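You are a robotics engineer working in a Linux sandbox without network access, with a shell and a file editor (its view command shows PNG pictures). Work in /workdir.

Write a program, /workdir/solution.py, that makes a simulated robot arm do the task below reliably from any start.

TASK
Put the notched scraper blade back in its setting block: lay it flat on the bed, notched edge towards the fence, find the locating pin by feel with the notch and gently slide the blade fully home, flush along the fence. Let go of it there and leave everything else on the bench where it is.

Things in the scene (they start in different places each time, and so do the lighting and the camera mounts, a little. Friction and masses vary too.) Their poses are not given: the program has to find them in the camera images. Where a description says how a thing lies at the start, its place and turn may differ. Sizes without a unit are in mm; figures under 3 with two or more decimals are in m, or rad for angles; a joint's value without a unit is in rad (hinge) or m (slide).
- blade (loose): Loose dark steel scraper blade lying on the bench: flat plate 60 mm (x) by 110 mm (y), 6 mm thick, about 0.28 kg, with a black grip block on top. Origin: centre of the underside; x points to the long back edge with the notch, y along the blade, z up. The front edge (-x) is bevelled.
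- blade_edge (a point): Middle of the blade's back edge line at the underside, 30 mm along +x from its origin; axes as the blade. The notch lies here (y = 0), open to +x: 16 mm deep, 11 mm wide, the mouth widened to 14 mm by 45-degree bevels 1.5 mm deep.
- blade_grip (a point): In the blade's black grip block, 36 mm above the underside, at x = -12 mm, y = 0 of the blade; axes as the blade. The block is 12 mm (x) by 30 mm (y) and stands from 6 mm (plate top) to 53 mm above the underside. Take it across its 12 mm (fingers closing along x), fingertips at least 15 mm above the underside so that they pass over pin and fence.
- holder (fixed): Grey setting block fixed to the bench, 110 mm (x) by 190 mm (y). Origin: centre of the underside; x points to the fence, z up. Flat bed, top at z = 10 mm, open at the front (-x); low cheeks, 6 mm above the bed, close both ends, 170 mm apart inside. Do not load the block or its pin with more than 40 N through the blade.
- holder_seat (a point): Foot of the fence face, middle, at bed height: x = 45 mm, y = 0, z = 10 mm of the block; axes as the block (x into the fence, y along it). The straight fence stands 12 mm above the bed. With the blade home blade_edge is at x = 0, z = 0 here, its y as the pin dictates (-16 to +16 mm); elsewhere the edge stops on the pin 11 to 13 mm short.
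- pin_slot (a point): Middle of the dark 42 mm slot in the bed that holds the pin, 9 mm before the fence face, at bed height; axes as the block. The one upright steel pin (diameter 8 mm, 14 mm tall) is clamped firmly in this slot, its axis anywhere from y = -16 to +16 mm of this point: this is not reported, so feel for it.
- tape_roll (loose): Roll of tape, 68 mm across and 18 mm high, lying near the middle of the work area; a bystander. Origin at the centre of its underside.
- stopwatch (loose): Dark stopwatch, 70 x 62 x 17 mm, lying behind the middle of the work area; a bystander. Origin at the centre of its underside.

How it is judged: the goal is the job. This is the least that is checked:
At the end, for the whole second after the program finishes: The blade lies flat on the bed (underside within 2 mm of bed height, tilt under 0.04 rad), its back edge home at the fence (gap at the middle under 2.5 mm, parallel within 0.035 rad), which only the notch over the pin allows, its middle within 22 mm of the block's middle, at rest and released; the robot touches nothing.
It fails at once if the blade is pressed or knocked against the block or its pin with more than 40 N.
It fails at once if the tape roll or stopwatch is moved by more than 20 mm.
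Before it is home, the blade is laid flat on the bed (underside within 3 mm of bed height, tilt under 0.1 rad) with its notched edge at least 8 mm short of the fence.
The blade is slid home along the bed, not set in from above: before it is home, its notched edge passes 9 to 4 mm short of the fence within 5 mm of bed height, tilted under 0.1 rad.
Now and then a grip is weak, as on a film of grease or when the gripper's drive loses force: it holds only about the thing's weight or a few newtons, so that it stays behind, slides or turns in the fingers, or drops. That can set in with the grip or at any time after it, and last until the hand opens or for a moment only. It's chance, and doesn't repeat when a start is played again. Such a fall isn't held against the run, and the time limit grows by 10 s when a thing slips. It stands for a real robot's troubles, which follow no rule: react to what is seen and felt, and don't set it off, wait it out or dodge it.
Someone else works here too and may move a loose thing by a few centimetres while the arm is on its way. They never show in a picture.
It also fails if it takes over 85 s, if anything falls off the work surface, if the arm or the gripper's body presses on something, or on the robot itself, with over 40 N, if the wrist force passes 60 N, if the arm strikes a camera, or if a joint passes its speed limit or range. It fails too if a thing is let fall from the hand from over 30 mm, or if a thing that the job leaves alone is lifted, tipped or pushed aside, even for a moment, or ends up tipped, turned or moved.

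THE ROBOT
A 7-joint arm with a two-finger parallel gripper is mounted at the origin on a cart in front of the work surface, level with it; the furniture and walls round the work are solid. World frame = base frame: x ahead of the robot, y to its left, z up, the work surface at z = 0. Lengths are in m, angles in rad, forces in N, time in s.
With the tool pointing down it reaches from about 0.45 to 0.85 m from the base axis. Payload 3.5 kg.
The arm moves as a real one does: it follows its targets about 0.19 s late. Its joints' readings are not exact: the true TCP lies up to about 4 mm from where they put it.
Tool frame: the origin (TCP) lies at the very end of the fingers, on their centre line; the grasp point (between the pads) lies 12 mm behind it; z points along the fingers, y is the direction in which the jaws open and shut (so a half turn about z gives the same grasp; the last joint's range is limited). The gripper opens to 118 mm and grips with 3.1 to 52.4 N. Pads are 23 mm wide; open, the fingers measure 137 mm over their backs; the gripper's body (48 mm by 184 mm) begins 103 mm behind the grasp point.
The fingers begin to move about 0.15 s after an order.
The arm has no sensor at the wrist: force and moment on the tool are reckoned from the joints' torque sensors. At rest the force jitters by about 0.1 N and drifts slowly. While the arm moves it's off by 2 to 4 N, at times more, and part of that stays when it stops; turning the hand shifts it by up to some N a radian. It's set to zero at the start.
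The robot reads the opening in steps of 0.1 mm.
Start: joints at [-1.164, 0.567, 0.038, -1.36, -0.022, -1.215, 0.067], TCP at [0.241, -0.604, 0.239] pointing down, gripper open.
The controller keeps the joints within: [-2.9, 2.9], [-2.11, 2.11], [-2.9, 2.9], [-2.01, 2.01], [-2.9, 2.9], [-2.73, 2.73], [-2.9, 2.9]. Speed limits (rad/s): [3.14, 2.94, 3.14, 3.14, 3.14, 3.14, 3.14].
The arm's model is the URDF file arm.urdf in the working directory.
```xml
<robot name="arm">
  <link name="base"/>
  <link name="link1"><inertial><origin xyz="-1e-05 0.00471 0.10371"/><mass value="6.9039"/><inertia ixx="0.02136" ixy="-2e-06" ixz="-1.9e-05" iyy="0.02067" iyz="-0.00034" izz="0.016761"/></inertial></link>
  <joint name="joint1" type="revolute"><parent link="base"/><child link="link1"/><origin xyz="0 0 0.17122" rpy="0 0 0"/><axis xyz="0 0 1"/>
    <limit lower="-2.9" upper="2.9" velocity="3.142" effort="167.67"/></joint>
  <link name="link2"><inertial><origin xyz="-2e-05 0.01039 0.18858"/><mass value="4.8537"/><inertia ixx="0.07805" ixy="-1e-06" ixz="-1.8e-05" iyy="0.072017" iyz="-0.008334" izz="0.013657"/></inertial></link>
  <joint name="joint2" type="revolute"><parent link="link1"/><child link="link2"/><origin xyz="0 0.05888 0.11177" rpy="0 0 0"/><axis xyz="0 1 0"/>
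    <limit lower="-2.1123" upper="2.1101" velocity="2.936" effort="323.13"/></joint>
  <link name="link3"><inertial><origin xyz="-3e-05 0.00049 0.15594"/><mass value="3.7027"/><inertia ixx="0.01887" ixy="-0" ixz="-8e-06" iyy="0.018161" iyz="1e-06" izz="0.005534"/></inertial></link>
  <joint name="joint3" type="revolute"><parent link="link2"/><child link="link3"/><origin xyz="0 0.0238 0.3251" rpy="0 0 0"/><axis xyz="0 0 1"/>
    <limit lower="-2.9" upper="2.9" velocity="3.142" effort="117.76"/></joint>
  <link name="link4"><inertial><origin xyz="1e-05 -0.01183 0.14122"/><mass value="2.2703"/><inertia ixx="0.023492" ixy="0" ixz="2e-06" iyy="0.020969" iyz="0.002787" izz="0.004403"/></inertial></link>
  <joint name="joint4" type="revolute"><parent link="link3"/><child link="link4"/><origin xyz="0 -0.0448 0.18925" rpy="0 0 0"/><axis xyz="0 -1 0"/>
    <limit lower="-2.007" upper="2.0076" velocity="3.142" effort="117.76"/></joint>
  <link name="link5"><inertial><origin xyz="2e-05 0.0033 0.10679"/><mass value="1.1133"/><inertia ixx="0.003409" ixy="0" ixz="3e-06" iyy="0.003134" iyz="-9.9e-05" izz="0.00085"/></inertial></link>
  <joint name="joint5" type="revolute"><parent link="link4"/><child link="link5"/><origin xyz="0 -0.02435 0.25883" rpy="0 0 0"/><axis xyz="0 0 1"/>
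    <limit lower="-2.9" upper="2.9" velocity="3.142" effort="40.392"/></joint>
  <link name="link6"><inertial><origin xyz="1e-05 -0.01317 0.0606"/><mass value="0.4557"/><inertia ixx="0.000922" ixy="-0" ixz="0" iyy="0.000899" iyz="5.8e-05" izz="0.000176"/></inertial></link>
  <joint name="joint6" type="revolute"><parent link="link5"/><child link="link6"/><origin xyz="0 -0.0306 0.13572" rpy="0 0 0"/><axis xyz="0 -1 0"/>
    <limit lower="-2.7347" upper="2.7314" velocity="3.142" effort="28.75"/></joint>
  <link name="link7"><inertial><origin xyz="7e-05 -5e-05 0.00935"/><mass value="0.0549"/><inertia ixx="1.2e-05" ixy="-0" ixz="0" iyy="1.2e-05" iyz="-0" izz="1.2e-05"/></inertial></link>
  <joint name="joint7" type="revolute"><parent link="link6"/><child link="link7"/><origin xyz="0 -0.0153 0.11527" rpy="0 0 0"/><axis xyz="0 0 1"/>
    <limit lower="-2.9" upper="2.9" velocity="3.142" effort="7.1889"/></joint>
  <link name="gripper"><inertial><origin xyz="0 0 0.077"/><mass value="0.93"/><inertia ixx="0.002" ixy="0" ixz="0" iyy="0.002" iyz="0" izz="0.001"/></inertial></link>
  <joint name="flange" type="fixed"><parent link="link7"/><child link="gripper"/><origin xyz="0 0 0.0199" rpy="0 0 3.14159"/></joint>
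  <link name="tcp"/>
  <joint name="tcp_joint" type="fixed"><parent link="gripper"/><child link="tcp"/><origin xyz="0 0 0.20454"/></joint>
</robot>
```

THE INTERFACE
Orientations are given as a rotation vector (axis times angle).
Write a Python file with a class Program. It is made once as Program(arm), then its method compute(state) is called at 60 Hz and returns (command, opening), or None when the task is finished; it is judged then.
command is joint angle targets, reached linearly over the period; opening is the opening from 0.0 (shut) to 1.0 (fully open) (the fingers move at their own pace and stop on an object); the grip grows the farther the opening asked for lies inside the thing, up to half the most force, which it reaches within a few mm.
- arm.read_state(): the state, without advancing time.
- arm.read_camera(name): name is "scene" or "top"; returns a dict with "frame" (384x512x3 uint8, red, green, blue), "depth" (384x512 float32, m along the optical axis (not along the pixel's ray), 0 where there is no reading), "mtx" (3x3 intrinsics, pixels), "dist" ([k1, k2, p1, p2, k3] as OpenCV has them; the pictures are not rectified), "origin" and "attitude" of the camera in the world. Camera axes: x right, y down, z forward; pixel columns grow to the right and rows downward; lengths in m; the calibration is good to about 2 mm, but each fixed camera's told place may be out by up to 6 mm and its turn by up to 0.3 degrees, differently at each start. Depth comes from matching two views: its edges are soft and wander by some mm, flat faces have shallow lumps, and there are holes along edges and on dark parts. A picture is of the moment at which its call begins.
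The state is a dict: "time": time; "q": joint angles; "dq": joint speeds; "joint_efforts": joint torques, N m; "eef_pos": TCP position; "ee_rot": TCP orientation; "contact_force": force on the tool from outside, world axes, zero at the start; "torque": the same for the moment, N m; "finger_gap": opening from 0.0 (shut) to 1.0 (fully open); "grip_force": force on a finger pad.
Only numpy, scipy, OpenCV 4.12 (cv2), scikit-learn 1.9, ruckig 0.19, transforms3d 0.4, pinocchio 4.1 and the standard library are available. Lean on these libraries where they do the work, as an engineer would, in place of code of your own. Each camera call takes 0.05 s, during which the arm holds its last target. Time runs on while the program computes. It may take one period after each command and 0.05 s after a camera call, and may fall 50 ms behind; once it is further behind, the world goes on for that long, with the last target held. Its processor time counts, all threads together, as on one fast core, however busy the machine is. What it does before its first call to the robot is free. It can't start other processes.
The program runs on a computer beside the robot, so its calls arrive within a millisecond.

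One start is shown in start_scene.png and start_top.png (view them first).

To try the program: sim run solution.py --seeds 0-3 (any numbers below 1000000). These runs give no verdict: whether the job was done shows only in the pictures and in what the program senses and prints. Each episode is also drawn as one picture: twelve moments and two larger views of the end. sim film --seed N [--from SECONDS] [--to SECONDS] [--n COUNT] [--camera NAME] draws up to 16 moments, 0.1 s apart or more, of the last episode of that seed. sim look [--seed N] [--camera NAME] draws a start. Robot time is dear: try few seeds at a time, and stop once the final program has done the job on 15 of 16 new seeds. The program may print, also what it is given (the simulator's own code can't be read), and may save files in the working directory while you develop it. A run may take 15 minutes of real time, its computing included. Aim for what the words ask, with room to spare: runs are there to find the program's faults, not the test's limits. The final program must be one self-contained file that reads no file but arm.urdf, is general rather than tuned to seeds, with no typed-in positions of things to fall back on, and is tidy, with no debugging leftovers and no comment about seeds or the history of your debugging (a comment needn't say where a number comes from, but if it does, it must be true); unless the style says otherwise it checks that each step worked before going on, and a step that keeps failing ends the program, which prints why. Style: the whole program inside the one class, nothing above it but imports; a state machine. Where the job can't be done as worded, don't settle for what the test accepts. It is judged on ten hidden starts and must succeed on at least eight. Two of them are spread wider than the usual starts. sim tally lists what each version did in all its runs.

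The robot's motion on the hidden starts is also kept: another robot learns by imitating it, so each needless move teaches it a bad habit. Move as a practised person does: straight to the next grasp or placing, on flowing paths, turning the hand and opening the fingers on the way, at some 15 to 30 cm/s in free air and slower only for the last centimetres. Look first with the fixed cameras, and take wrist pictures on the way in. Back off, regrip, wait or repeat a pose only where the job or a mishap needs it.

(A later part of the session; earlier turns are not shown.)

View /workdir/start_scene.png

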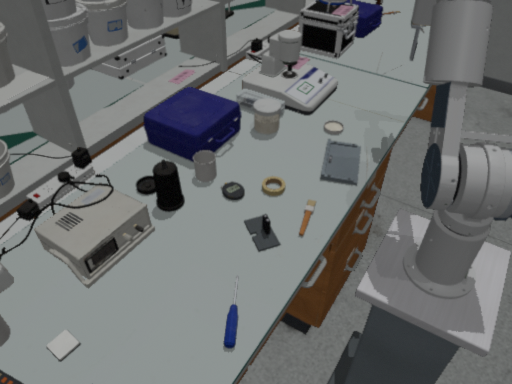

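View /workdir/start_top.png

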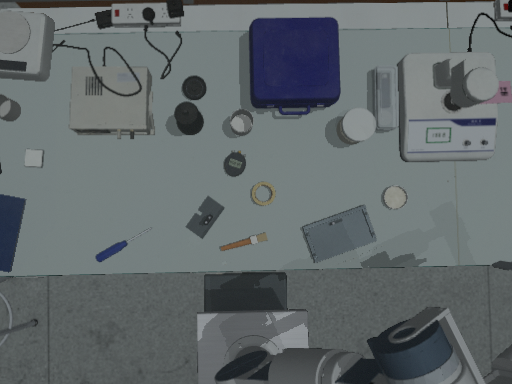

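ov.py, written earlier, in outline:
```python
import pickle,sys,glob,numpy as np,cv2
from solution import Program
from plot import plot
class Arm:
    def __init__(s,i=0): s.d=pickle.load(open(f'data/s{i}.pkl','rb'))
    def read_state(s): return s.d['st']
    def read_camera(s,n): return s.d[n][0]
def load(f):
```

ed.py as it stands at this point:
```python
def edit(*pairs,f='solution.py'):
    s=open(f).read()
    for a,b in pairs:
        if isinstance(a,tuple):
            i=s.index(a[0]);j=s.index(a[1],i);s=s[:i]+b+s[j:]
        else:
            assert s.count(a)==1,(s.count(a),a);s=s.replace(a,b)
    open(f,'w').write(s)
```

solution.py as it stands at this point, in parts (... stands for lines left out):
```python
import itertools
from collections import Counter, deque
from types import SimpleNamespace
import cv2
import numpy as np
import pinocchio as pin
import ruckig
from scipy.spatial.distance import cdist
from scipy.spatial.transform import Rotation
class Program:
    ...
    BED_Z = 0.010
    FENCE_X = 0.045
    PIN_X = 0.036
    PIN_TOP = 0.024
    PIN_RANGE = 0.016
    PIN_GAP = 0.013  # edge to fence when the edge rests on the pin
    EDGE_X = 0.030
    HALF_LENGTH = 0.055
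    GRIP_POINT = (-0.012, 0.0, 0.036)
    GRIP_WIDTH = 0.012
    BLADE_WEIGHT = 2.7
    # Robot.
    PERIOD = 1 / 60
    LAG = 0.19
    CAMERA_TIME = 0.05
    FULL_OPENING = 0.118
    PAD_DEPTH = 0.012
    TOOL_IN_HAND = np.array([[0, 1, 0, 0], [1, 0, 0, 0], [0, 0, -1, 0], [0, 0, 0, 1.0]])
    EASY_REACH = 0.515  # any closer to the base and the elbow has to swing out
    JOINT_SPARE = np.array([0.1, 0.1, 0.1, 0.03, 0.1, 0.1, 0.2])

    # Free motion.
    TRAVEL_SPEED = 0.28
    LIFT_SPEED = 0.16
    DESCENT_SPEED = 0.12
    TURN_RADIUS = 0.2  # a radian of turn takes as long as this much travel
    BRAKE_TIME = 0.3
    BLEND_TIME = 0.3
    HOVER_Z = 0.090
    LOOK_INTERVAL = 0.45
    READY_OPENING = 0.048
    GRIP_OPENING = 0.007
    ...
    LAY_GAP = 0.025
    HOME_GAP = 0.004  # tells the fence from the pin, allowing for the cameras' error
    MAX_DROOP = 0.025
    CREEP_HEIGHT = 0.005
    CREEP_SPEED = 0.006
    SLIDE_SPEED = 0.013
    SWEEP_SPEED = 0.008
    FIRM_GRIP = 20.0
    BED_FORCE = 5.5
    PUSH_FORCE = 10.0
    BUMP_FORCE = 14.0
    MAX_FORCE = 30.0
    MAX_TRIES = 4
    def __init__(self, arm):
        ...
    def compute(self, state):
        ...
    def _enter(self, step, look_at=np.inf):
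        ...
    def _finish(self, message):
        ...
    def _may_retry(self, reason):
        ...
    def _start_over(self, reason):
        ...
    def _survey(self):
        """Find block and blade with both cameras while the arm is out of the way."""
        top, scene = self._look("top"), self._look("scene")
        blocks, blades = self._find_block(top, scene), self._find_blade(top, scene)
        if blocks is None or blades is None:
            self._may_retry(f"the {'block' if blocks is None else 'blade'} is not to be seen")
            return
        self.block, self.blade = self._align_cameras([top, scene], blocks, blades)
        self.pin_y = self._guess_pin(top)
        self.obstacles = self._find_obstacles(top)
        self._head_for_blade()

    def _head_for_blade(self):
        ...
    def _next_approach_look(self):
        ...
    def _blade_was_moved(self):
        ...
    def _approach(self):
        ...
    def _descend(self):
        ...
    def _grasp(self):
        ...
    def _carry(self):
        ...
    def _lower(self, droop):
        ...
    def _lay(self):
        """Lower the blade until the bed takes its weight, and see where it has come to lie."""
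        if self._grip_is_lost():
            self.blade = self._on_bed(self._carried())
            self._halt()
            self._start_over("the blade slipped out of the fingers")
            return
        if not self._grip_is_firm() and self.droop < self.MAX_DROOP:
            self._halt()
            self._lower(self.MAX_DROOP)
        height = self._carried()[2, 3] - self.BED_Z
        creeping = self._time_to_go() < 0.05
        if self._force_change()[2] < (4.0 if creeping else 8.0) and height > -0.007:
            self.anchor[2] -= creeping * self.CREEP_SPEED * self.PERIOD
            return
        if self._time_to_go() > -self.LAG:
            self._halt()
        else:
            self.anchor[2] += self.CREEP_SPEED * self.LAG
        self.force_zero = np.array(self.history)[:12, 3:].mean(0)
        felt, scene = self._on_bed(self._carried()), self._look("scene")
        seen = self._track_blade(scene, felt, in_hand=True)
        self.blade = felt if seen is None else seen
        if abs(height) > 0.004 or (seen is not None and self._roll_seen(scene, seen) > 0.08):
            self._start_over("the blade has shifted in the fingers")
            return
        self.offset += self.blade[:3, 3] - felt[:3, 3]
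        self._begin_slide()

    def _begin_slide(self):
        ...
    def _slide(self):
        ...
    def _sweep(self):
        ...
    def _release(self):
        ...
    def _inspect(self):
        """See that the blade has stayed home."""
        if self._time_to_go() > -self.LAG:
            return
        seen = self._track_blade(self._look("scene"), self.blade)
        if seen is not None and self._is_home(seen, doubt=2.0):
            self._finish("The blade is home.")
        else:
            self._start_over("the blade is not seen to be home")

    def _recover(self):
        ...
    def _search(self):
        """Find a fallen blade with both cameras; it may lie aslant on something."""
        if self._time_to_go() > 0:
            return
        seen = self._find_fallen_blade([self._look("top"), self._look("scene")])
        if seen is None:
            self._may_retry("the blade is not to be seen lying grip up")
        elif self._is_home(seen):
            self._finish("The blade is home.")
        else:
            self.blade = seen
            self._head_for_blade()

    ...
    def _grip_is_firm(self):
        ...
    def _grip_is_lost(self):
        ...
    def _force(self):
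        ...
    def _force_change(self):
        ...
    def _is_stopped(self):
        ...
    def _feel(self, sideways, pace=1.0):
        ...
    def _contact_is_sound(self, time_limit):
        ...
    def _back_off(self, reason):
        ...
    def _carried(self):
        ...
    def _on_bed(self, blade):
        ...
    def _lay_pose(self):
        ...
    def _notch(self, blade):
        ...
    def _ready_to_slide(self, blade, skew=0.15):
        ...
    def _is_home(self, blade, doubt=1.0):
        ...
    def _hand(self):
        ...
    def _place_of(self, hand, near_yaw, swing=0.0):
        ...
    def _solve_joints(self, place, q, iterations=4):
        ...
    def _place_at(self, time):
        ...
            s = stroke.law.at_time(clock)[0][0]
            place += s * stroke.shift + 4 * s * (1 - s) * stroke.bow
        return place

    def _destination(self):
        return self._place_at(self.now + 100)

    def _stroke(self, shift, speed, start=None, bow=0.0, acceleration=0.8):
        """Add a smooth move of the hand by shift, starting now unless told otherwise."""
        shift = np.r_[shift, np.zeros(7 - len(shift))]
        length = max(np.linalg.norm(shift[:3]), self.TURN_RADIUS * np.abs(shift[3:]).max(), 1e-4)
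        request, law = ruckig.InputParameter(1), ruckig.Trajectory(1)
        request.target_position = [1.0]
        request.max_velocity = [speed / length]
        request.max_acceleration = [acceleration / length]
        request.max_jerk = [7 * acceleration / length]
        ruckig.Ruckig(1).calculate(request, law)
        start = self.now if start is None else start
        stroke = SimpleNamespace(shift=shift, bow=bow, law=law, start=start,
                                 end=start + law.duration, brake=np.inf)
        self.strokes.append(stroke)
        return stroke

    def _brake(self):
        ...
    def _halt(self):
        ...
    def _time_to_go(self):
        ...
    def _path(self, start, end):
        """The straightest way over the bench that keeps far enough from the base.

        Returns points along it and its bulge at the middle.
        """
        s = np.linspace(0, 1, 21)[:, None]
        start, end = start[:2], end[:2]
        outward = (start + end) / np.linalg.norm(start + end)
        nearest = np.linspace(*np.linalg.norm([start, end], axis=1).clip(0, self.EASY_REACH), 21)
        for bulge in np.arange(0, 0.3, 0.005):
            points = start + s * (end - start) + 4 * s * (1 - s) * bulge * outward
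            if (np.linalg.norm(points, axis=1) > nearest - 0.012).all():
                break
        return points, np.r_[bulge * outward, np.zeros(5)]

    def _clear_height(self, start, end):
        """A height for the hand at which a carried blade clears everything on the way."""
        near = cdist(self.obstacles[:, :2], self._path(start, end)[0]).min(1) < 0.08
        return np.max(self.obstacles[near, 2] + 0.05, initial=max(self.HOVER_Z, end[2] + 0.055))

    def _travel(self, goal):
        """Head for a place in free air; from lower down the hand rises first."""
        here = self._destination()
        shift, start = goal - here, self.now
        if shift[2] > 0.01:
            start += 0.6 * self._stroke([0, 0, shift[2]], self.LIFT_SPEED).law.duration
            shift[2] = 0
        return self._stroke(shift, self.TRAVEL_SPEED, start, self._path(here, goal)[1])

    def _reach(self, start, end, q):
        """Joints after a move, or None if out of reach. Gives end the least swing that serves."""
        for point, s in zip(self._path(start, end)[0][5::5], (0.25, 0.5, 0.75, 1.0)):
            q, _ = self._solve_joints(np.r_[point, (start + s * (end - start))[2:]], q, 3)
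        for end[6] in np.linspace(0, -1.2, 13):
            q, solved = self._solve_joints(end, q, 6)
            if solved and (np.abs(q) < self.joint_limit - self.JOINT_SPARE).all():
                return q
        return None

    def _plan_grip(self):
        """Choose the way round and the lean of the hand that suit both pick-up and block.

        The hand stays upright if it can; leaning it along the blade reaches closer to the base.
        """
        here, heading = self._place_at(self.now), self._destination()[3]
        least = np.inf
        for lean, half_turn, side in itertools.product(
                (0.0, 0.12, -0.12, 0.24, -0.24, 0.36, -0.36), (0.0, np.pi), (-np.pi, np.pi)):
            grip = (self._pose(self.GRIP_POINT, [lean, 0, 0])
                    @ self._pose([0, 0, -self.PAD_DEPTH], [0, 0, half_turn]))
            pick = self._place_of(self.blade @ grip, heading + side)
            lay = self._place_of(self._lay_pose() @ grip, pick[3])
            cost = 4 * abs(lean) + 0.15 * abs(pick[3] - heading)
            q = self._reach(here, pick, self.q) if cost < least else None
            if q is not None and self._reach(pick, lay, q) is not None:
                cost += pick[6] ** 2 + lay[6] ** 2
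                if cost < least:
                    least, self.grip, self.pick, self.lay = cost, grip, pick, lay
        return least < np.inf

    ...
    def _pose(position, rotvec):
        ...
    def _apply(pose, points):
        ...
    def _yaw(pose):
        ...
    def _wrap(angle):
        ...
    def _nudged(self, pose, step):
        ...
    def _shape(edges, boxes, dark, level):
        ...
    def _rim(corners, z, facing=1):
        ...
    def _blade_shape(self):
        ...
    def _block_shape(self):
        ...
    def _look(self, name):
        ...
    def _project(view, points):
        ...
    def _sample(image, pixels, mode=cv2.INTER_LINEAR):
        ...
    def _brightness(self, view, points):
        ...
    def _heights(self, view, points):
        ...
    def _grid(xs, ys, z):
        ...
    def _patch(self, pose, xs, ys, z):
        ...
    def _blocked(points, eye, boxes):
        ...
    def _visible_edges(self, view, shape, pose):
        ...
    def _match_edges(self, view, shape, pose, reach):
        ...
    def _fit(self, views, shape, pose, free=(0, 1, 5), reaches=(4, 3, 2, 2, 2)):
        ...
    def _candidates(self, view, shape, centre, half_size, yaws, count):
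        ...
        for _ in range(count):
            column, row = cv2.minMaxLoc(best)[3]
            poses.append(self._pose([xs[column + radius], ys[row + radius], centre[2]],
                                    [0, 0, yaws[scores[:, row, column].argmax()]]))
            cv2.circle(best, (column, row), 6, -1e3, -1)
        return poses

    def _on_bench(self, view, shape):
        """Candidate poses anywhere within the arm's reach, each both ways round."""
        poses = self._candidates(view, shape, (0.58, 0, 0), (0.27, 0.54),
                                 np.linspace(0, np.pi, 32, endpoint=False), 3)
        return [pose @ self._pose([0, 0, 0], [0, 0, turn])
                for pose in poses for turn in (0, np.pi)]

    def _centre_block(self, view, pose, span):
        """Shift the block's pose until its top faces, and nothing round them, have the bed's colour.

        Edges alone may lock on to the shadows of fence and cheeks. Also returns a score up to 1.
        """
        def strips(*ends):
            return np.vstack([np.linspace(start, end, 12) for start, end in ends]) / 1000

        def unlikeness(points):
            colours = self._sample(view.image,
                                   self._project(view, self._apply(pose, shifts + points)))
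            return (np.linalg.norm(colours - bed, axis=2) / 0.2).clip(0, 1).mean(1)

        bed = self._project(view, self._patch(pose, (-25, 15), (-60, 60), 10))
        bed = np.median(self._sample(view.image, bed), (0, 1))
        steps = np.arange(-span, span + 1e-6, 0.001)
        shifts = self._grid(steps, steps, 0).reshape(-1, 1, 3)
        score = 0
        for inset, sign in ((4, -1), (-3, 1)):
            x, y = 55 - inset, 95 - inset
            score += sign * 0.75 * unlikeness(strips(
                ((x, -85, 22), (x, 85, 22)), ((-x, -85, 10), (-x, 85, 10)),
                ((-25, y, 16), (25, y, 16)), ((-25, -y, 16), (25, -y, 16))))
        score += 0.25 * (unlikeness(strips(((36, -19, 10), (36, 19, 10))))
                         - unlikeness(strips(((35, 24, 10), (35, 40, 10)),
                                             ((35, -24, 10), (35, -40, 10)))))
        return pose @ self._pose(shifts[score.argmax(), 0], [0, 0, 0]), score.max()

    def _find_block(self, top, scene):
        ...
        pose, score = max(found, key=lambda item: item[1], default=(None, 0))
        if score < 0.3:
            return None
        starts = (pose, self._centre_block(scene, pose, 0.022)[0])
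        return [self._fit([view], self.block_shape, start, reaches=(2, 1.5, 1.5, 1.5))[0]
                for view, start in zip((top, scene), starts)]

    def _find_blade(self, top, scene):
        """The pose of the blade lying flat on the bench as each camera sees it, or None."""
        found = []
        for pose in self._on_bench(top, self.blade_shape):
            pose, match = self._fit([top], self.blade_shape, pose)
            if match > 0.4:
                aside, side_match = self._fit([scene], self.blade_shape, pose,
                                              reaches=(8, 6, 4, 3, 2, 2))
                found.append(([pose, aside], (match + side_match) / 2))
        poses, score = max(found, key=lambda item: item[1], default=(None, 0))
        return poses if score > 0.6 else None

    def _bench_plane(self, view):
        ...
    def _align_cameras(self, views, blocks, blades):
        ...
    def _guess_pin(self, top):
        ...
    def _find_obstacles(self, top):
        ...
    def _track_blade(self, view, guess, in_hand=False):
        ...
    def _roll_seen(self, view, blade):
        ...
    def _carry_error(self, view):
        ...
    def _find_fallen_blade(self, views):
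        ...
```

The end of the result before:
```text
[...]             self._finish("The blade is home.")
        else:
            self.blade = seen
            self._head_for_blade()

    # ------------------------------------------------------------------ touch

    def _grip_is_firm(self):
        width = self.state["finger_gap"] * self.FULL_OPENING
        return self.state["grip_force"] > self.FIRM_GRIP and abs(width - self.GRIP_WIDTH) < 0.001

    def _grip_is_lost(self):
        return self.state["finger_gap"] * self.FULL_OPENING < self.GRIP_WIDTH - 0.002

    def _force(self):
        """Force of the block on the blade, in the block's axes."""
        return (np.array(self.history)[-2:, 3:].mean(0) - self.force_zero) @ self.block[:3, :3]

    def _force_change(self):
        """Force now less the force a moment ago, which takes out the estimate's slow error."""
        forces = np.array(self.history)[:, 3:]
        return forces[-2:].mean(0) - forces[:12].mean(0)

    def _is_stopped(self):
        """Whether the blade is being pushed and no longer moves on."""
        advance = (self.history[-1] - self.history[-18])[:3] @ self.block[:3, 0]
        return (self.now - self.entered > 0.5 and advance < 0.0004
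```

```bash
cd /workdir; cat > t3.py <<'E'
from ov import *
import time
np.set_printoptions(precision=2,suppress=True,linewidth=200)
rng=np.random.default_rng(1);A=Arm();res=[]
for k in range(400):
    V=Program(A);sg=rng.choice([-1,1])
    while 1:
        b=np.array([rng.uniform(.37,.63),sg*rng.uniform(.09,.36),0]);c=np.array([rng.uniform(.37,.65),-sg*rng.uniform(.07,.4),0])
        if np.linalg.norm(b)>.42 and np.linalg.norm(c)>.42:break
    V.block=V._pose(b,[0,0,rng.uniform(-.6,.6)]);V.blade=V._pose(c,[0,0,rng.uniform(-3.14,3.14)]);V.pin_y=rng.uniform(-.016,.016);V.obstacles=np.zeros((0,3))
    t=time.process_time();ok=V._plan_grip();t=time.process_time()-t
    if not ok: print('NOPLAN',b,V._yaw(V.block),c,V._yaw(V.blade));continue
    for g in(V.pick,V.lay):
        h=g.copy();h[2]=.09;s=V._travel(h);V.now=s.end-.3;V.now=V._stroke(g-V._destination(),.12).end+.3
    V.now=V._stroke(V.block[:3,0]*.025,.05).end;V.now=V._stroke([0,0,.07],.16).end
    q=V.q;Q=[];good=True
    for tt in np.arange(0,V.now,1/30): q,s=V._solve_joints(V._place_at(tt),q,6);Q.append(q);good&=s
    Q=np.array(Q);sp=abs(np.diff(Q,axis=0)).max(0)*30;m=(V.joint_limit-abs(Q)).min(0)
    res.append((sp.max(),m.min(),t))
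    if sp.max()>2.6 or m.min()<0 or not good: print(good,b,c,'sp',sp,'m',m.min().round(3),m.argmin(),V.pick[3:],V.lay[3:])
res=np.array(res);print(res.min(0),np.median(res,0),res.max(0))
E
cat > t4.py <<'E'
from ov import *
rng=np.random.default_rng(0);n=bad=0
for i in range(12):
    A=Arm(i);ref=None
    for k in range(13):
        V=Program(A);vs=[V._look('top'),V._look('scene')]
        if k:
            for p in ref:
                S=V._pose(p[:3,3]+np.r_[rng.uniform(-.08,.08,2),.008],[0,0,rng.uniform(0,6.3)]);w=rng.uniform(.02,.08);f=rng.uniform(.15,.5)
                for v in vs:
                    m=np.zeros((384,512),'u1');cv2.fillConvexPoly(m,V._project(v,V._apply(S,[[-w,-.12,0],[w,-.12,0],[w,.12,0],[-w,.12,0]])).astype('i4'),255)
                    v.image-=(cv2.GaussianBlur(m,(0,0),.5)/255*f).astype('f4')[...,None]
        a,b=V._find_block(*vs),V._find_blade(*vs);n+=1
        if a is None or b is None: print(i,k,'none',a is None,b is None);bad+=1;continue
        r=V._align_cameras(vs,a,b)
        if not k: ref=r;continue
        e=[(np.linalg.norm((x-y)[:3,3])*1e3,abs(V._wrap(V._yaw(x)-V._yaw(y)))) for x,y in zip(r,ref)]
        if e[0][0]>3 or e[0][1]>.015 or e[1][0]>3 or e[1][1]>.05: print(i,k,np.round(e,3).tolist());bad+=1
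print(bad,n)
E
export OMP_NUM_THREADS=1 OPENBLAS_NUM_THREADS=1; python t3.py > t3.out & python t4.py; wait; cat t3.out
```

```text
0 1 [[278.751, 1.802], [3.842, 0.0]]
0 3 [[76.586, 1.426], [20.314, 0.0]]
0 5 [[4.215, 0.004], [4.818, 0.001]]
0 7 [[2.021, 0.003], [4.907, 0.0]]
0 8 [[264.803, 2.814], [3.868, 0.0]]
0 10 [[162.603, 1.14], [0.95, 0.0]]
0 11 [[2.091, 0.004], [5.048, 0.001]]
1 3 [[460.226, 1.733], [0.433, 0.003]]
1 10 [[0.409, 3.139], [0.303, 0.0]]
1 11 [[2.613, 0.0], [6.692, 0.0]]
2 5 [[426.959, 1.993], [6.5, 0.004]]
2 6 [[436.617, 3.013], [0.626, 0.003]]
2 8 [[1.399, 0.0], [4.944, 0.001]]
2 9 none True False
2 11 [[19.452, 0.004], [10.312, 0.003]]
3 1 none True False
3 2 [[268.781, 2.18], [3.266, 0.001]]
3 4 [[129.137, 0.437], [9.375, 0.011]]
3 5 none True False
3 6 [[111.954, 2.98], [0.409, 0.0]]
3 8 none True False
3 11 [[290.194, 0.684], [1.483, 0.006]]
4 1 [[473.889, 0.397], [2.53, 0.005]]
4 2 [[20.292, 0.002], [19.306, 0.001]]
4 5 [[7.612, 3.139], [4.45, 0.004]]
4 6 none True False
4 7 [[534.727, 1.752], [1.562, 0.001]]
4 8 none True False
4 11 none True False
4 12 [[7.839, 3.14], [3.806, 0.002]]
5 1 none True False
5 4 none True False
5 6 [[426.381, 1.737], [2.562, 0.001]]
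5 10 [[4.42, 0.002], [9.861, 0.003]]
5 11 [[491.185, 1.722], [2.249, 0.001]]
6 1 [[406.859, 2.243], [2.981, 0.006]]
6 2 [[38.358, 1.543], [2.834, 0.0]]
6 3 [[386.524, 0.852], [4.836, 0.005]]
6 4 [[8.567, 0.003], [6.418, 0.001]]
6 8 [[555.172, 0.478], [1.176, 0.003]]
6 9 [[500.992, 1.009], [0.728, 0.004]]
6 11 [[7.495, 0.002], [5.143, 0.001]]
7 2 [[535.328, 2.103], [7.819, 0.001]]
7 6 [[462.781, 3.096], [4.549, 0.003]]
7 7 [[1.048, 0.003], [3.479, 0.002]]
7 8 [[1.372, 0.004], [3.398, 0.001]]
7 10 [[294.715, 1.372], [2.359, 0.0]]
7 12 [[497.083, 2.652], [1.999, 0.003]]
8 1 [[444.992, 1.848], [1.029, 0.002]]
8 4 none True False
8 8 [[5.234, 0.001], [3.086, 0.001]]
8 10 [[5.415, 0.0], [4.096, 0.001]]
8 11 [[320.962, 2.283], [2.398, 0.001]]
9 7 none True False
9 8 [[406.785, 0.058], [5.609, 0.002]]
9 9 [[9.541, 0.003], [4.048, 0.002]]
9 11 [[515.515, 1.907], [0.772, 0.0]]
10 1 none True False
10 2 [[8.458, 0.002], [6.303, 0.001]]
10 4 none True False
10 5 [[8.32, 0.002], [6.693, 0.001]]
10 10 [[392.003, 1.163], [3.408, 0.001]]
10 12 [[67.556, 0.785], [7.491, 0.005]]
11 5 [[6.857, 0.004], [5.174, 0.001]]
11 6 none True False
11 7 [[345.105, 2.886], [0.26, 0.002]]
11 8 [[9.124, 0.011], [6.234, 0.003]]
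11 9 [[4.844, 0.01], [9.653, 0.009]]
68 156
NOPLAN [ 0.44 -0.11  0.  ] 0.23747228481969765 [0.44 0.32 0.  ] -2.331932226648176
NOPLAN [0.41 0.1  0.  ] 0.17486563867156021 [ 0.39 -0.39  0.  ] 2.806573865578599
True [ 0.39 -0.16  0.  ] [0.53 0.34 0.  ] sp [0.83 0.42 0.26 0.51 0.64 0.44 1.81] m -0.072 3 [-4.5   0.   -0.36 -0.9 ] [-3.42  0.   -0.36 -0.9 ]
NOPLAN [ 0.4 -0.2  0. ] 0.08837199847906176 [0.41 0.25 0.  ] -2.3135925075719457
NOPLAN [ 0.41 -0.17  0.  ] 0.45916763350771894 [0.52 0.19 0.  ] -1.8370404908102917
True [ 0.42 -0.17  0.  ] [0.5  0.33 0.  ] sp [0.82 0.35 0.09 0.78 1.79 0.8  3.85] m -0.183 3 [-2.88  0.    0.24  0.  ] [ 0.19  0.    0.24 -0.2 ]
NOPLAN [ 0.39 -0.27  0.  ] 0.4246229971599219 [0.41 0.14 0.  ] -2.6861345841721365
NOPLAN [ 0.42 -0.1   0.  ] -0.31605907414671136 [0.49 0.22 0.  ] 1.9468844763501063
True [ 0.41 -0.17  0.  ] [0.57 0.27 0.  ] sp [0.7  0.32 0.17 0.65 1.4  0.64 3.13] m -0.102 3 [-1.99  0.    0.24  0.  ] [ 0.04  0.    0.24 -0.3 ]
True [ 0.41 -0.09  0.  ] [0.44 0.17 0.  ] sp [0.69 0.68 1.22 0.26 1.22 0.33 2.97] m 0.032 3 [-1.76  0.   -0.24  0.  ] [-0.38  0.   -0.24 -1.2 ]
True [ 0.42 -0.14  0.  ] [0.63 0.25 0.  ] sp [0.62 0.36 0.42 0.71 3.42 0.96 5.28] m -0.239 6 [-1.95  0.    0.36  0.  ] [ 0.38  0.    0.36 -0.7 ]
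True [ 0.38 -0.2   0.  ] [0.63 0.38 0.  ] sp [0.82 0.49 0.13 1.1  3.12 1.06 4.79] m -0.121 6 [-2.18  0.    0.36  0.  ] [ 0.46  0.    0.36 -0.3 ]
True [0.62 0.28 0.  ] [ 0.39 -0.28  0.  ] sp [0.63 0.31 0.02 0.64 0.46 0.53 2.38] m -0.024 3 [0.33 0.   0.12 0.  ] [-2.71  0.    0.12  0.  ]
[ 0.46 -0.24  0.  ] [1.02 0.05 0.01] [5.28 0.37 0.06]
```

```bash
cd /workdir; python - <<'E'
from ed import edit
edit((("    def _centre_block","    def _find_blade"),'''    def _settle_block(self, view, pose):
        """Refine a rough pose of the block in one view; also returns a score up to about 1.

        Edges alone may lock on to the shadows of fence and cheeks. So the pose is first shifted
        until the rim has the colour of the bed beside it, what lies beyond has not, and the slot
        is dark.
        """
        def strips(*ends):
            return np.vstack([np.linspace(start, end, 12) for start, end in ends]) / 1000

        def rim(inset):
            x, y = 55 - inset, 95 - inset
            return strips(((x, -85, 22), (x, 85, 22)), ((-x, -85, 10), (-x, 85, 10)),
                          ((-25, y, 16), (25, y, 16)), ((-25, -y, 16), (25, -y, 16)))

        def colours(points):
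            return self._sample(view.image, self._project(view, self._apply(pose, shifts + points)))

        def unlike(these, those):
            return (np.linalg.norm(these - those, axis=2) / 0.2).clip(0, 1)

        steps = np.linspace(-0.015, 0.015, 21)
        shifts = self._grid(steps, steps, 0).reshape(-1, 1, 3)
        bed = colours(rim(4).clip([-0.04, -0.07, 0], [0.025, 0.07, self.BED_Z]))
        inside, beyond = colours(rim(3.5)), colours(rim(-3))
        score = ((1 - unlike(inside, bed)) * unlike(inside, beyond)).mean(1)
        slot = np.median(colours(strips(((36, -19, 10), (36, 19, 10)))).mean(2), axis=1)
        for beside in (((28, -19, 10), (28, 19, 10)), ((35, 24, 10), (35, 32, 10)),
                       ((35, -24, 10), (35, -32, 10))):
            score += 0.6 * (colours(strips(beside)).mean((1, 2)) - slot).clip(-0.2, 0.2)
        pose = pose @ self._pose(shifts[score.argmax(), 0], [0, 0, 0])
        pose, match = self._fit([view], self.block_shape, pose, reaches=(2, 1.5, 1.5, 1.5))
        return pose, (score.max() + match) / 2

    def _block_relief(self, views, pose):
        """Seen height of the bed over the bench round it, and of the fence over the front."""
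        def height(xs, ys, z):
            seen = [self._heights(view, self._patch(pose, xs, ys, z)) for view in views]
            return np.median(np.nan_to_num(seen), (1, 2)).mean()

        bench = np.median([height((-85, -68), (-90, 90), 0), height((72, 90), (-90, 90), 0),
                           height((-50, 50), (108, 125), 0), height((-50, 50), (-130, -112), 0)])
        return (height((-40, 35), (-75, 75), 10) - bench,
                height((45, 52), (-80, 80), 20) - height((-50, -42), (-80, 80), 10))

    def _find_block(self, top, scene, disagreement):
        """The block's pose as each camera sees it, or None."""
        found = []
        for pose in self._on_bench(top, self.block_shape, 6):
            bed, fence = self._block_relief([top, scene], pose)
            if 0.004 < bed < 0.018 and fence > -0.003:
                pose, _ = self._fit([top], self.block_shape, pose, reaches=(3, 2, 2))
                pose, score = self._settle_block(top, pose)
                aside, side_score = self._settle_block(
                    scene, self._pose(disagreement, [0, 0, 0]) @ pose)
                found.append(([pose, aside], (score + side_score) / 2))
        poses, score = max(found, key=lambda item: item[1], default=(None, 0))
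        return poses if score > 0.5 else None

'''),
("def _on_bench(self, view, shape):","def _on_bench(self, view, shape, count):"),
("np.linspace(0, np.pi, 32, endpoint=False), 3)","np.linspace(0, np.pi, 32, endpoint=False), count)"),
("self._on_bench(top, self.blade_shape)","self._on_bench(top, self.blade_shape, 4)"),
('''        blocks, blades = self._find_block(top, scene), self._find_blade(top, scene)
        if blocks is None or blades is None:
            self._may_retry(f"the {'block' if blocks is None else 'blade'} is not to be seen")
''','''        blades = self._find_blade(top, scene)
        blocks = blades and self._find_block(top, scene, (blades[1] - blades[0])[:3, 3])
        if not blocks:
            self._may_retry(f"the {'block' if blades else 'blade'} is not to be seen")
'''),
(("        s = np.linspace(0, 1, 21)[:, None]","    def _clear_height"),'''        s = np.linspace(0, 1, 21)[:, None]
        line = start + s * (end - start)
        wrists = (line[:, :3] + Rotation.from_euler("ZYX", line[:, 3:6]).apply(self.WRIST))[:, :2]
        nearest = np.linspace(*np.linalg.norm(wrists[[0, -1]], axis=1).clip(0, self.EASY_REACH), 21)
        outward = np.r_[line[10, :2] / np.linalg.norm(line[10, :2]), np.zeros(5)]
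        for bulge in np.arange(0, 0.3, 0.005):
            arch = 4 * s * (1 - s) * bulge * outward
            if (np.linalg.norm(wrists + arch[:, :2], axis=1) > nearest - 0.012).all():
                break
        return line + arch, bulge * outward

'''),
("that keeps far enough from the base.\n\n        Returns points","that keeps the wrist far enough from the base.\n\n        Returns places"),
("    EASY_REACH =","    WRIST = (0.0, 0.0, 0.34)\n    EASY_REACH ="),
("self._path(start, end)[0]).min(1)","self._path(start, end)[0][:, :2]).min(1)"),
("        length = max(np.linalg.norm(shift[:3]), self.TURN_RADIUS * np.abs(shift[3:]).max(), 1e-4)","        length = max(np.linalg.norm(shift[:3]), self.TURN_RADIUS * np.abs(shift[3:]).sum(), 1e-4)"),
(("        for point, s in zip(self._path","        for end[6]"),'''        for place in self._path(start, end)[0][4::4]:
            q, _ = self._solve_joints(place, q, 3)
'''),
(("        for lean, half_turn, side in","            q = self._reach(here"),'''        leans, ways = (0.0, 0.12, -0.12, 0.24, -0.24, 0.36, -0.36), (-np.pi, np.pi)
        for lean, half_turn, way_in, way_on in itertools.product(leans, (0.0, np.pi), ways, ways):
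            if 4 * abs(lean) > least:
                break
            grip = (self._pose(self.GRIP_POINT, [lean, 0, 0])
                    @ self._pose([0, 0, -self.PAD_DEPTH], [0, 0, half_turn]))
            pick = self._place_of(self.blade @ grip, heading + way_in)
            lay = self._place_of(self._lay_pose() @ grip, pick[3] + way_on)
            long_way = max(abs(lay[3] - pick[3]) - np.pi, 0.0)
            cost = 4 * abs(lean) + 0.15 * abs(pick[3] - heading) + 0.6 * long_way
'''))
E
sed -i 's/a,b=V._find_block(\*vs),V._find_blade(\*vs)/b=V._find_blade(*vs);a=b and V._find_block(*vs,(b[1]-b[0])[:3,3])/; s/if not k: ref=r;continue/if not k: ref=r;V.block=r[0];print("ref",i,r[0][:2,3].round(4),round(V._yaw(r[0]),3),round(V._guess_pin(vs[0]),4),np.round(V._block_relief(vs,r[0]),4),[round(float(V._settle_block(v,r[0])[1]),2) for v in vs]);continue/' t4.py
export OMP_NUM_THREADS=1 OPENBLAS_NUM_THREADS=1; python t3.py > t3.out & python t4.py; wait; cat t3.out
```

```text
ref 0 [0.5362 0.1554] -0.339 0.0135 [0.0095 0.0057] [0.83, 0.99]
0 1 none True False
0 8 none True False
0 10 none True False
ref 1 [ 0.3903 -0.1703] 0.313 -0.016 [0.0088 0.0048] [0.86, 0.8]
ref 2 [0.4433 0.2918] -0.286 0.0055 [0.0103 0.0068] [0.79, 1.0]
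2 11 [[2.504, 0.002], [11.346, 0.002]]
ref 3 [ 0.5142 -0.1277] 0.058 -0.013 [0.0094 0.0065] [0.78, 0.87]
3 2 [[8.634, 0.005], [3.492, 0.001]]
3 6 none True False
ref 4 [0.5219 0.201 ] -0.294 0.0015 [0.0088 0.0078] [0.85, 1.0]
ref 5 [ 0.5094 -0.1168] -0.151 0.0145 [0.0069 0.0056] [0.87, 0.83]
5 6 [[4.321, 0.001], [8.03, 0.001]]
ref 6 [0.5686 0.2002] -0.085 -0.012 [0.01   0.0057] [0.84, 1.01]
ref 7 [ 0.4816 -0.2373] -0.195 -0.001 [0.0104 0.0064] [0.92, 0.87]
ref 8 [0.5204 0.1607] 0.2 -0.0005 [0.0095 0.0068] [0.9, 1.01]
ref 9 [ 0.4805 -0.1461] 0.192 -0.0015 [0.0104 0.006 ] [0.82, 0.77]
ref 10 [0.554 0.143] -0.247 0.014 [0.0088 0.0081] [0.87, 0.95]
10 7 [[1.456, 0.003], [6.439, 0.001]]
ref 11 [0.4945 0.1353] -0.326 0.0045 [0.0099 0.007 ] [0.8, 0.84]
11 7 [[1.808, 0.01], [4.208, 0.001]]
9 156
True [ 0.44 -0.11  0.  ] [0.44 0.32 0.  ] sp [0.7  0.29 0.15 0.32 1.24 0.53 2.95] m 0.039 3 [-2.33  0.    0.24  0.  ] [ 0.24  0.    0.24 -0.3 ]
NOPLAN [0.41 0.1  0.  ] 0.17486563867156021 [ 0.39 -0.39  0.  ] 2.806573865578599
True [ 0.4 -0.2  0. ] [0.41 0.25 0.  ] sp [1.2  0.35 0.24 0.42 1.49 0.6  3.28] m 0.02 3 [-2.31  0.    0.36 -0.6 ] [ 0.09  0.    0.36 -0.1 ]
True [ 0.42 -0.17  0.  ] [0.5  0.33 0.  ] sp [0.6  0.28 0.09 0.45 1.15 0.62 2.92] m 0.05 3 [-2.88  0.    0.24  0.  ] [ 0.19  0.    0.24 -0.2 ]
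NOPLAN [ 0.42 -0.1   0.  ] -0.31605907414671136 [0.49 0.22 0.  ] 1.9468844763501063
True [ 0.41 -0.17  0.  ] [0.57 0.27 0.  ] sp [0.58 0.29 0.17 0.45 1.14 0.47 2.76] m 0.042 3 [-1.99  0.    0.24  0.  ] [ 0.04  0.    0.24 -0.3 ]
True [ 0.42 -0.14  0.  ] [0.63 0.25 0.  ] sp [0.77 0.27 0.01 0.51 2.37 0.77 4.2 ] m 0.053 3 [-1.95  0.    0.36  0.  ] [0.38 0.   0.36 0.  ]
[0.46 0.02 0.  ] [1.   0.05 0.01] [4.2  0.37 0.1 ]
```

```bash
cd /workdir; python - <<'E'
from ed import edit
edit(("self.block_shape, 6)","self.block_shape, 16)"),
('''        shift, start = goal - here, self.now
        if shift[2] > 0.01:
            start += 0.6 * self._stroke([0, 0, shift[2]], self.LIFT_SPEED).law.duration
            shift[2] = 0
        return self._stroke(shift, self.TRAVEL_SPEED, start, self._path(here, goal)[1])
''','''        rise, start = goal[2] - here[2], self.now
        if rise > 0.01:
            start += 0.6 * self._stroke([0, 0, rise], self.LIFT_SPEED).law.duration
            here[2] = goal[2]
        places, bow = self._path(here, goal)
        joints = [self.q]
        for place in places:
            joints.append(self._solve_joints(place, joints[-1], 8)[0])
        steepest = np.abs(np.diff(joints[1:], axis=0)).max() * (len(places) - 1)
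        return self._stroke(goal - here, self.TRAVEL_SPEED, start, bow, steepest / self.JOINT_SPEED)
'''),
("start=None, bow=0.0, acceleration=0.8)","start=None, bow=0.0, least_time=0.001)"),
("self.TURN_RADIUS * np.abs(shift[3:]).sum(), 1e-4)","self.TURN_RADIUS * np.abs(shift[3:]).max(),\n                     speed * least_time)"),
("[acceleration / length]","[self.ACCELERATION / length]"),("[7 * acceleration / length]","[self.JERK / length]"),
("    TURN_RADIUS =","    ACCELERATION = 0.8\n    JERK = 5.6\n    JOINT_SPEED = 1.9\n    TURN_RADIUS ="),
('''        if self._time_to_go() > -self.LAG:
            return
        seen''','''        if self._time_to_go() > 0:
            return
        seen'''))
E
export OMP_NUM_THREADS=1 OPENBLAS_NUM_THREADS=1; python t3.py > t3.out & python t4.py | grep -v ref; wait; cat t3.out
cat solution.py dev.txt > dev.py; sim run dev.py --seeds 100-107 | grep -v -e drawn -e '_carry off' -e '_lay off'
```

```text
3 2 [[8.608, 0.006], [3.466, 0.0]]
11 7 [[6.902, 0.001], [4.96, 0.002]]
2 156
NOPLAN [0.41 0.1  0.  ] 0.17486563867156021 [ 0.39 -0.39  0.  ] 2.806573865578599
NOPLAN [ 0.42 -0.1   0.  ] -0.31605907414671136 [0.49 0.22 0.  ] 1.9468844763501063
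[0.46 0.02 0.  ] [1.02 0.05 0.01] [1.92 0.37 0.12]
seed 100: ran (15.83 s, 1.07 s of it while the program computed)
  peaks (forces smoothed over 0.04 s; joint_speed as a share of its limit): {'wrist_N': 10.31, 'joint_speed': 0.57}
  printed:
    0.68 _approach blade [ 0.614 -0.127  0.   ] 1.85 block [0.498 0.176] -0.32 pin -11.0 pick [-1.29  0.    0.    0.  ] lay [-3.46  0.    0.   -0.1 ]
       aside [-0.1 -0.3] droop 1.9
    8.54 _slide gap,y [25.5 -9.5] h 0.8 off [ 1.5 -4.7  0. ] F [-0.2  0.9  4.4]
    11.31 _release gap,y [  0.  -11.2] h 0.4 off [ 1.5 -4.7  0. ] F [-9.5  3.5  9.8]
       final gap,y [ -0.8 -11. ] skew -0.012
    12.41 The blade is home.
    AUDIT gap,y [  0.5 -12.3] skew -0.003 z 10.0 tilt 0.000
       match app:0.83/0.01 app:0.84/0.01 app:0.84/0.01 des:0.84/0.00 gra:0.93/0.03 car:0.72/0.06 lay:0.97/0.04 ins:0.80/0.01 aud:0.90/0.03
seed 101: ran (15.93 s, 1.05 s of it while the program computed)
  peaks (forces smoothed over 0.04 s; joint_speed as a share of its limit): {'wrist_N': 9.88, 'joint_speed': 0.46}
  printed:
    0.67 _approach blade [0.423 0.134 0.   ] 1.94 block [ 0.561 -0.132] 0.07 pin -9.5 pick [-1.2  0.   0.  -0.7] lay [-3.08  0.    0.    0.  ]
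       aside [3.2 5.2] droop 0.0
    8.80 _slide gap,y [ 23.3 -10.2] h -0.5 off [ 4.5  5.3 -0. ] F [-0.1  0.6  5.6]
    11.35 _release gap,y [ 0.7 -9.4] h -2.2 off [ 4.5  5.3 -0. ] F [-7.7 -0.1  8. ]
       final gap,y [-0.9 -8.7] skew 0.011
    12.45 The blade is home.
    AUDIT gap,y [ 0.6 -7.6] skew 0.000 z 10.0 tilt 0.000
       match app:0.88/0.01 app:0.91/0.00 app:0.93/0.00 des:0.89/0.00 gra:0.92/0.03 car:0.83/0.01 lay:0.91/0.03 ins:0.74/0.03 aud:0.90/0.03
seed 102: ran (15.74 s, 1.14 s of it while the program computed)
  peaks (forces smoothed over 0.04 s; joint_speed as a share of its limit): {'wrist_N': 18.6, 'joint_speed': 0.35}; upsets: ['blade was moved 26 mm at 2.2 s']
  printed:
    0.77 _approach blade [ 0.425 -0.176  0.   ] -2.74 block [0.54  0.222] -0.14 pin -8.0 pick [-2.74  0.    0.   -0.4 ] lay [-0.14  0.    0.    0.  ]
    2.4 s: the blade has been moved; following it.
    2.35 _approach blade [ 0.401 -0.167  0.   ] -2.75 block [0.54  0.222] -0.14 pin -8.0 pick [-2.75  0.    0.   -0.7 ] lay [-0.14  0.    0.    0.  ]
       aside [-0.8 -4.8] droop 0.0
    8.48 _slide gap,y [23.2 -9. ] h -0.5 off [ 3.5 -4.9  0. ] F [-0.  -0.7  6.4]
    11.17 _release gap,y [-0.2 -8.2] h -0.7 off [ 3.5 -4.9  0. ] F [-7.9  1.4 11.5]
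       final gap,y [-1.3 -8.6] skew -0.014
    12.27 The blade is home.
    AUDIT gap,y [ 0.9 -7.8] skew 0.003 z 10.0 tilt 0.000
       match app:0.90/0.03 app:0.90/0.03 app:0.88/0.02 des:0.87/0.02 gra:0.83/0.03 car:0.84/0.03 lay:0.98/0.02 ins:0.83/0.01 aud:0.89/0.03
seed 103: ran (16.67 s, 1.04 s of it while the program computed)
  peaks (forces smoothed over 0.04 s; joint_speed as a share of its limit): {'wrist_N': 15.5, 'joint_speed': 0.5}; upsets: ['blade was moved 18 mm at 3.3 s']
  printed:
    0.68 _approach blade [0.419 0.168 0.   ] -1.88 block [ 0.509 -0.185] 0.25 pin -2.0 pick [-1.88  0.    0.   -0.5 ] lay [0.25 0.   0.   0.  ]
    3.4 s: the blade has been moved; following it.
    3.40 _approach blade [0.418 0.146 0.   ] -1.92 block [ 0.509 -0.185] 0.25 pin -2.0 pick [-1.92  0.    0.   -0.6 ] lay [0.25 0.   0.   0.  ]
       aside [-1.   0.1] droop 0.8
    9.25 _slide gap,y [23.6 -2.7] h -0.0 off [1.5 2.6 0. ] F [ 0.1 -0.5  4.5]
    12.17 _release gap,y [-0.5 -3.2] h -0.4 off [1.5 2.6 0. ] F [-7.8 -5.   8.5]
       final gap,y [-0.8 -1.8] skew 0.020
    13.27 The blade is home.
    AUDIT gap,y [ 0.3 -0.3] skew 0.001 z 10.0 tilt 0.000
       match app:0.83/0.04 app:0.84/0.04 app:0.81/0.04 des:0.82/0.05 gra:0.90/0.05 car:0.84/0.02 lay:0.92/0.00 ins:0.91/0.02 aud:0.92/0.00
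seed 104: ran (15.82 s, 1.02 s of it while the program computed)
  peaks (forces smoothed over 0.04 s; joint_speed as a share of its limit): {'wrist_N': 13.73, 'joint_speed': 0.26}
  printed:
    0.65 _approach blade [ 0.428 -0.136  0.   ] -2.81 block [0.509 0.264] -0.26 pin 10.0 pick [-2.81  0.    0.   -0.5 ] lay [-0.26  0.    0.    0.  ]
       aside [-0.1 -0. ] droop 0.9
    8.57 _slide gap,y [25.4 10.8] h -0.4 off [-0.7  0.7 -0. ] F [-0.3 -0.9  7.1]
    11.25 _release gap,y [-0.   9.5] h -0.5 off [-0.7  0.7 -0. ] F [-8.1 -1.   8.4]
       final gap,y [-0.3  9.7] skew -0.008
    12.35 The blade is home.
    AUDIT gap,y [-0.2  9.2] skew -0.002 z 10.0 tilt 0.000
       match app:0.92/0.02 app:0.91/0.03 app:0.90/0.03 des:0.90/0.03 gra:0.91/0.02 car:0.87/0.03 lay:0.95/0.03 ins:0.92/0.01 aud:0.90/0.01
seed 105: ran (15.2 s, 1.22 s of it while the program computed)
  peaks (forces smoothed over 0.04 s; joint_speed as a share of its limit): {'wrist_N': 17.7, 'joint_speed': 0.34}; upsets: ['blade was moved 29 mm at 2.7 s']
  printed:
    0.83 _approach blade [ 0.516 -0.145  0.   ] -0.56 block [0.476 0.163] 0.00 pin -6.5 pick [-3.7  0.   0.   0. ] lay [-3.14  0.    0.   -0.3 ]
    3.1 s: the blade has been moved; following it.
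    3.07 _approach blade [ 0.539 -0.126  0.   ] -0.55 block [0.476 0.163] 0.00 pin -6.5 pick [-3.69  0.    0.    0.  ] lay [-3.14  0.    0.   -0.3 ]
       aside [0.4 0.2] droop 0.1
    8.10 _slide gap,y [24.9 -4.2] h 0.3 off [ 4.5 -0.4  0. ] F [-0.6  0.2  6.7]
    10.70 _release gap,y [ 0.6 -6.5] h 0.1 off [ 4.5 -0.4  0. ] F [-7.7  2.  13.3]
       final gap,y [-0.2 -6.9] skew 0.005
    11.80 The blade is home.
    AUDIT gap,y [-0.2 -7.8] skew -0.005 z 10.5 tilt 0.060
       match app:0.93/0.02 app:0.94/0.02 app:0.91/0.02 app:0.92/0.02 des:0.94/0.02 gra:0.92/0.02 car:0.85/0.03 lay:0.91/0.01 ins:0.75/0.00 aud:0.90/0.02
seed 106: ran (16.67 s, 1.1 s of it while the program computed)
  peaks (forces smoothed over 0.04 s; joint_speed as a share of its limit): {'wrist_N': 17.43, 'joint_speed': 0.53}
  printed:
    0.74 _approach blade [0.473 0.15  0.   ] -2.93 block [ 0.51  -0.131] -0.02 pin -15.0 pick [-2.93  0.    0.   -0.1 ] lay [-0.02  0.    0.    0.  ]
       aside [-1.5 -5.8] droop 0.0
    9.66 _slide gap,y [ 23.5 -16.1] h 0.1 off [ 1.7 -7.2  0. ] F [-0.1 -0.3  6.3]
    12.16 _release gap,y [  0.4 -14.8] h -0.1 off [ 1.7 -7.2  0. ] F [-7.6  0.3 13.1]
       final gap,y [ -0.7 -13.8] skew -0.004
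    13.26 The blade is home.
    AUDIT gap,y [ -0.7 -14.1] skew 0.007 z 10.0 tilt 0.000
       match app:0.91/0.03 app:0.91/0.03 app:0.91/0.03 des:0.92/0.03 gra:0.95/0.03 car:0.96/0.02 lay:0.92/0.04 ins:0.81/0.03 aud:0.94/0.01
seed 107: ran (16.72 s, 1.2 s of it while the program computed)
  peaks (forces smoothed over 0.04 s; joint_speed as a share of its limit): {'wrist_N': 19.17, 'joint_speed': 0.39}
  printed:
    0.86 _approach blade [ 0.598 -0.222  0.   ] -0.96 block [0.564 0.289] 0.16 pin 10.5 pick [-4.1  0.   0.   0. ] lay [-2.98  0.    0.    0.  ]
       aside [1.1 0.7] droop 2.8
    9.24 _slide gap,y [25.7 12.2] h 0.1 off [ 3.2 -2.2  0. ] F [ 0.  -0.2  5.5]
    12.07 _release gap,y [ 0.2 10. ] h -0.1 off [ 3.2 -2.2  0. ] F [-9.   0.3 10.1]
       final gap,y [-1.3 10.3] skew 0.005
    13.18 The blade is home.
    AUDIT gap,y [ 0.3 10.4] skew -0.001 z 10.0 tilt 0.000
       match app:0.87/0.01 app:0.87/0.01 app:0.88/0.01 des:0.86/0.00 gra:0.97/0.00 car:0.92/0.04 lay:0.99/0.02 ins:0.82/0.02 aud:0.90/0.02
8 run
```

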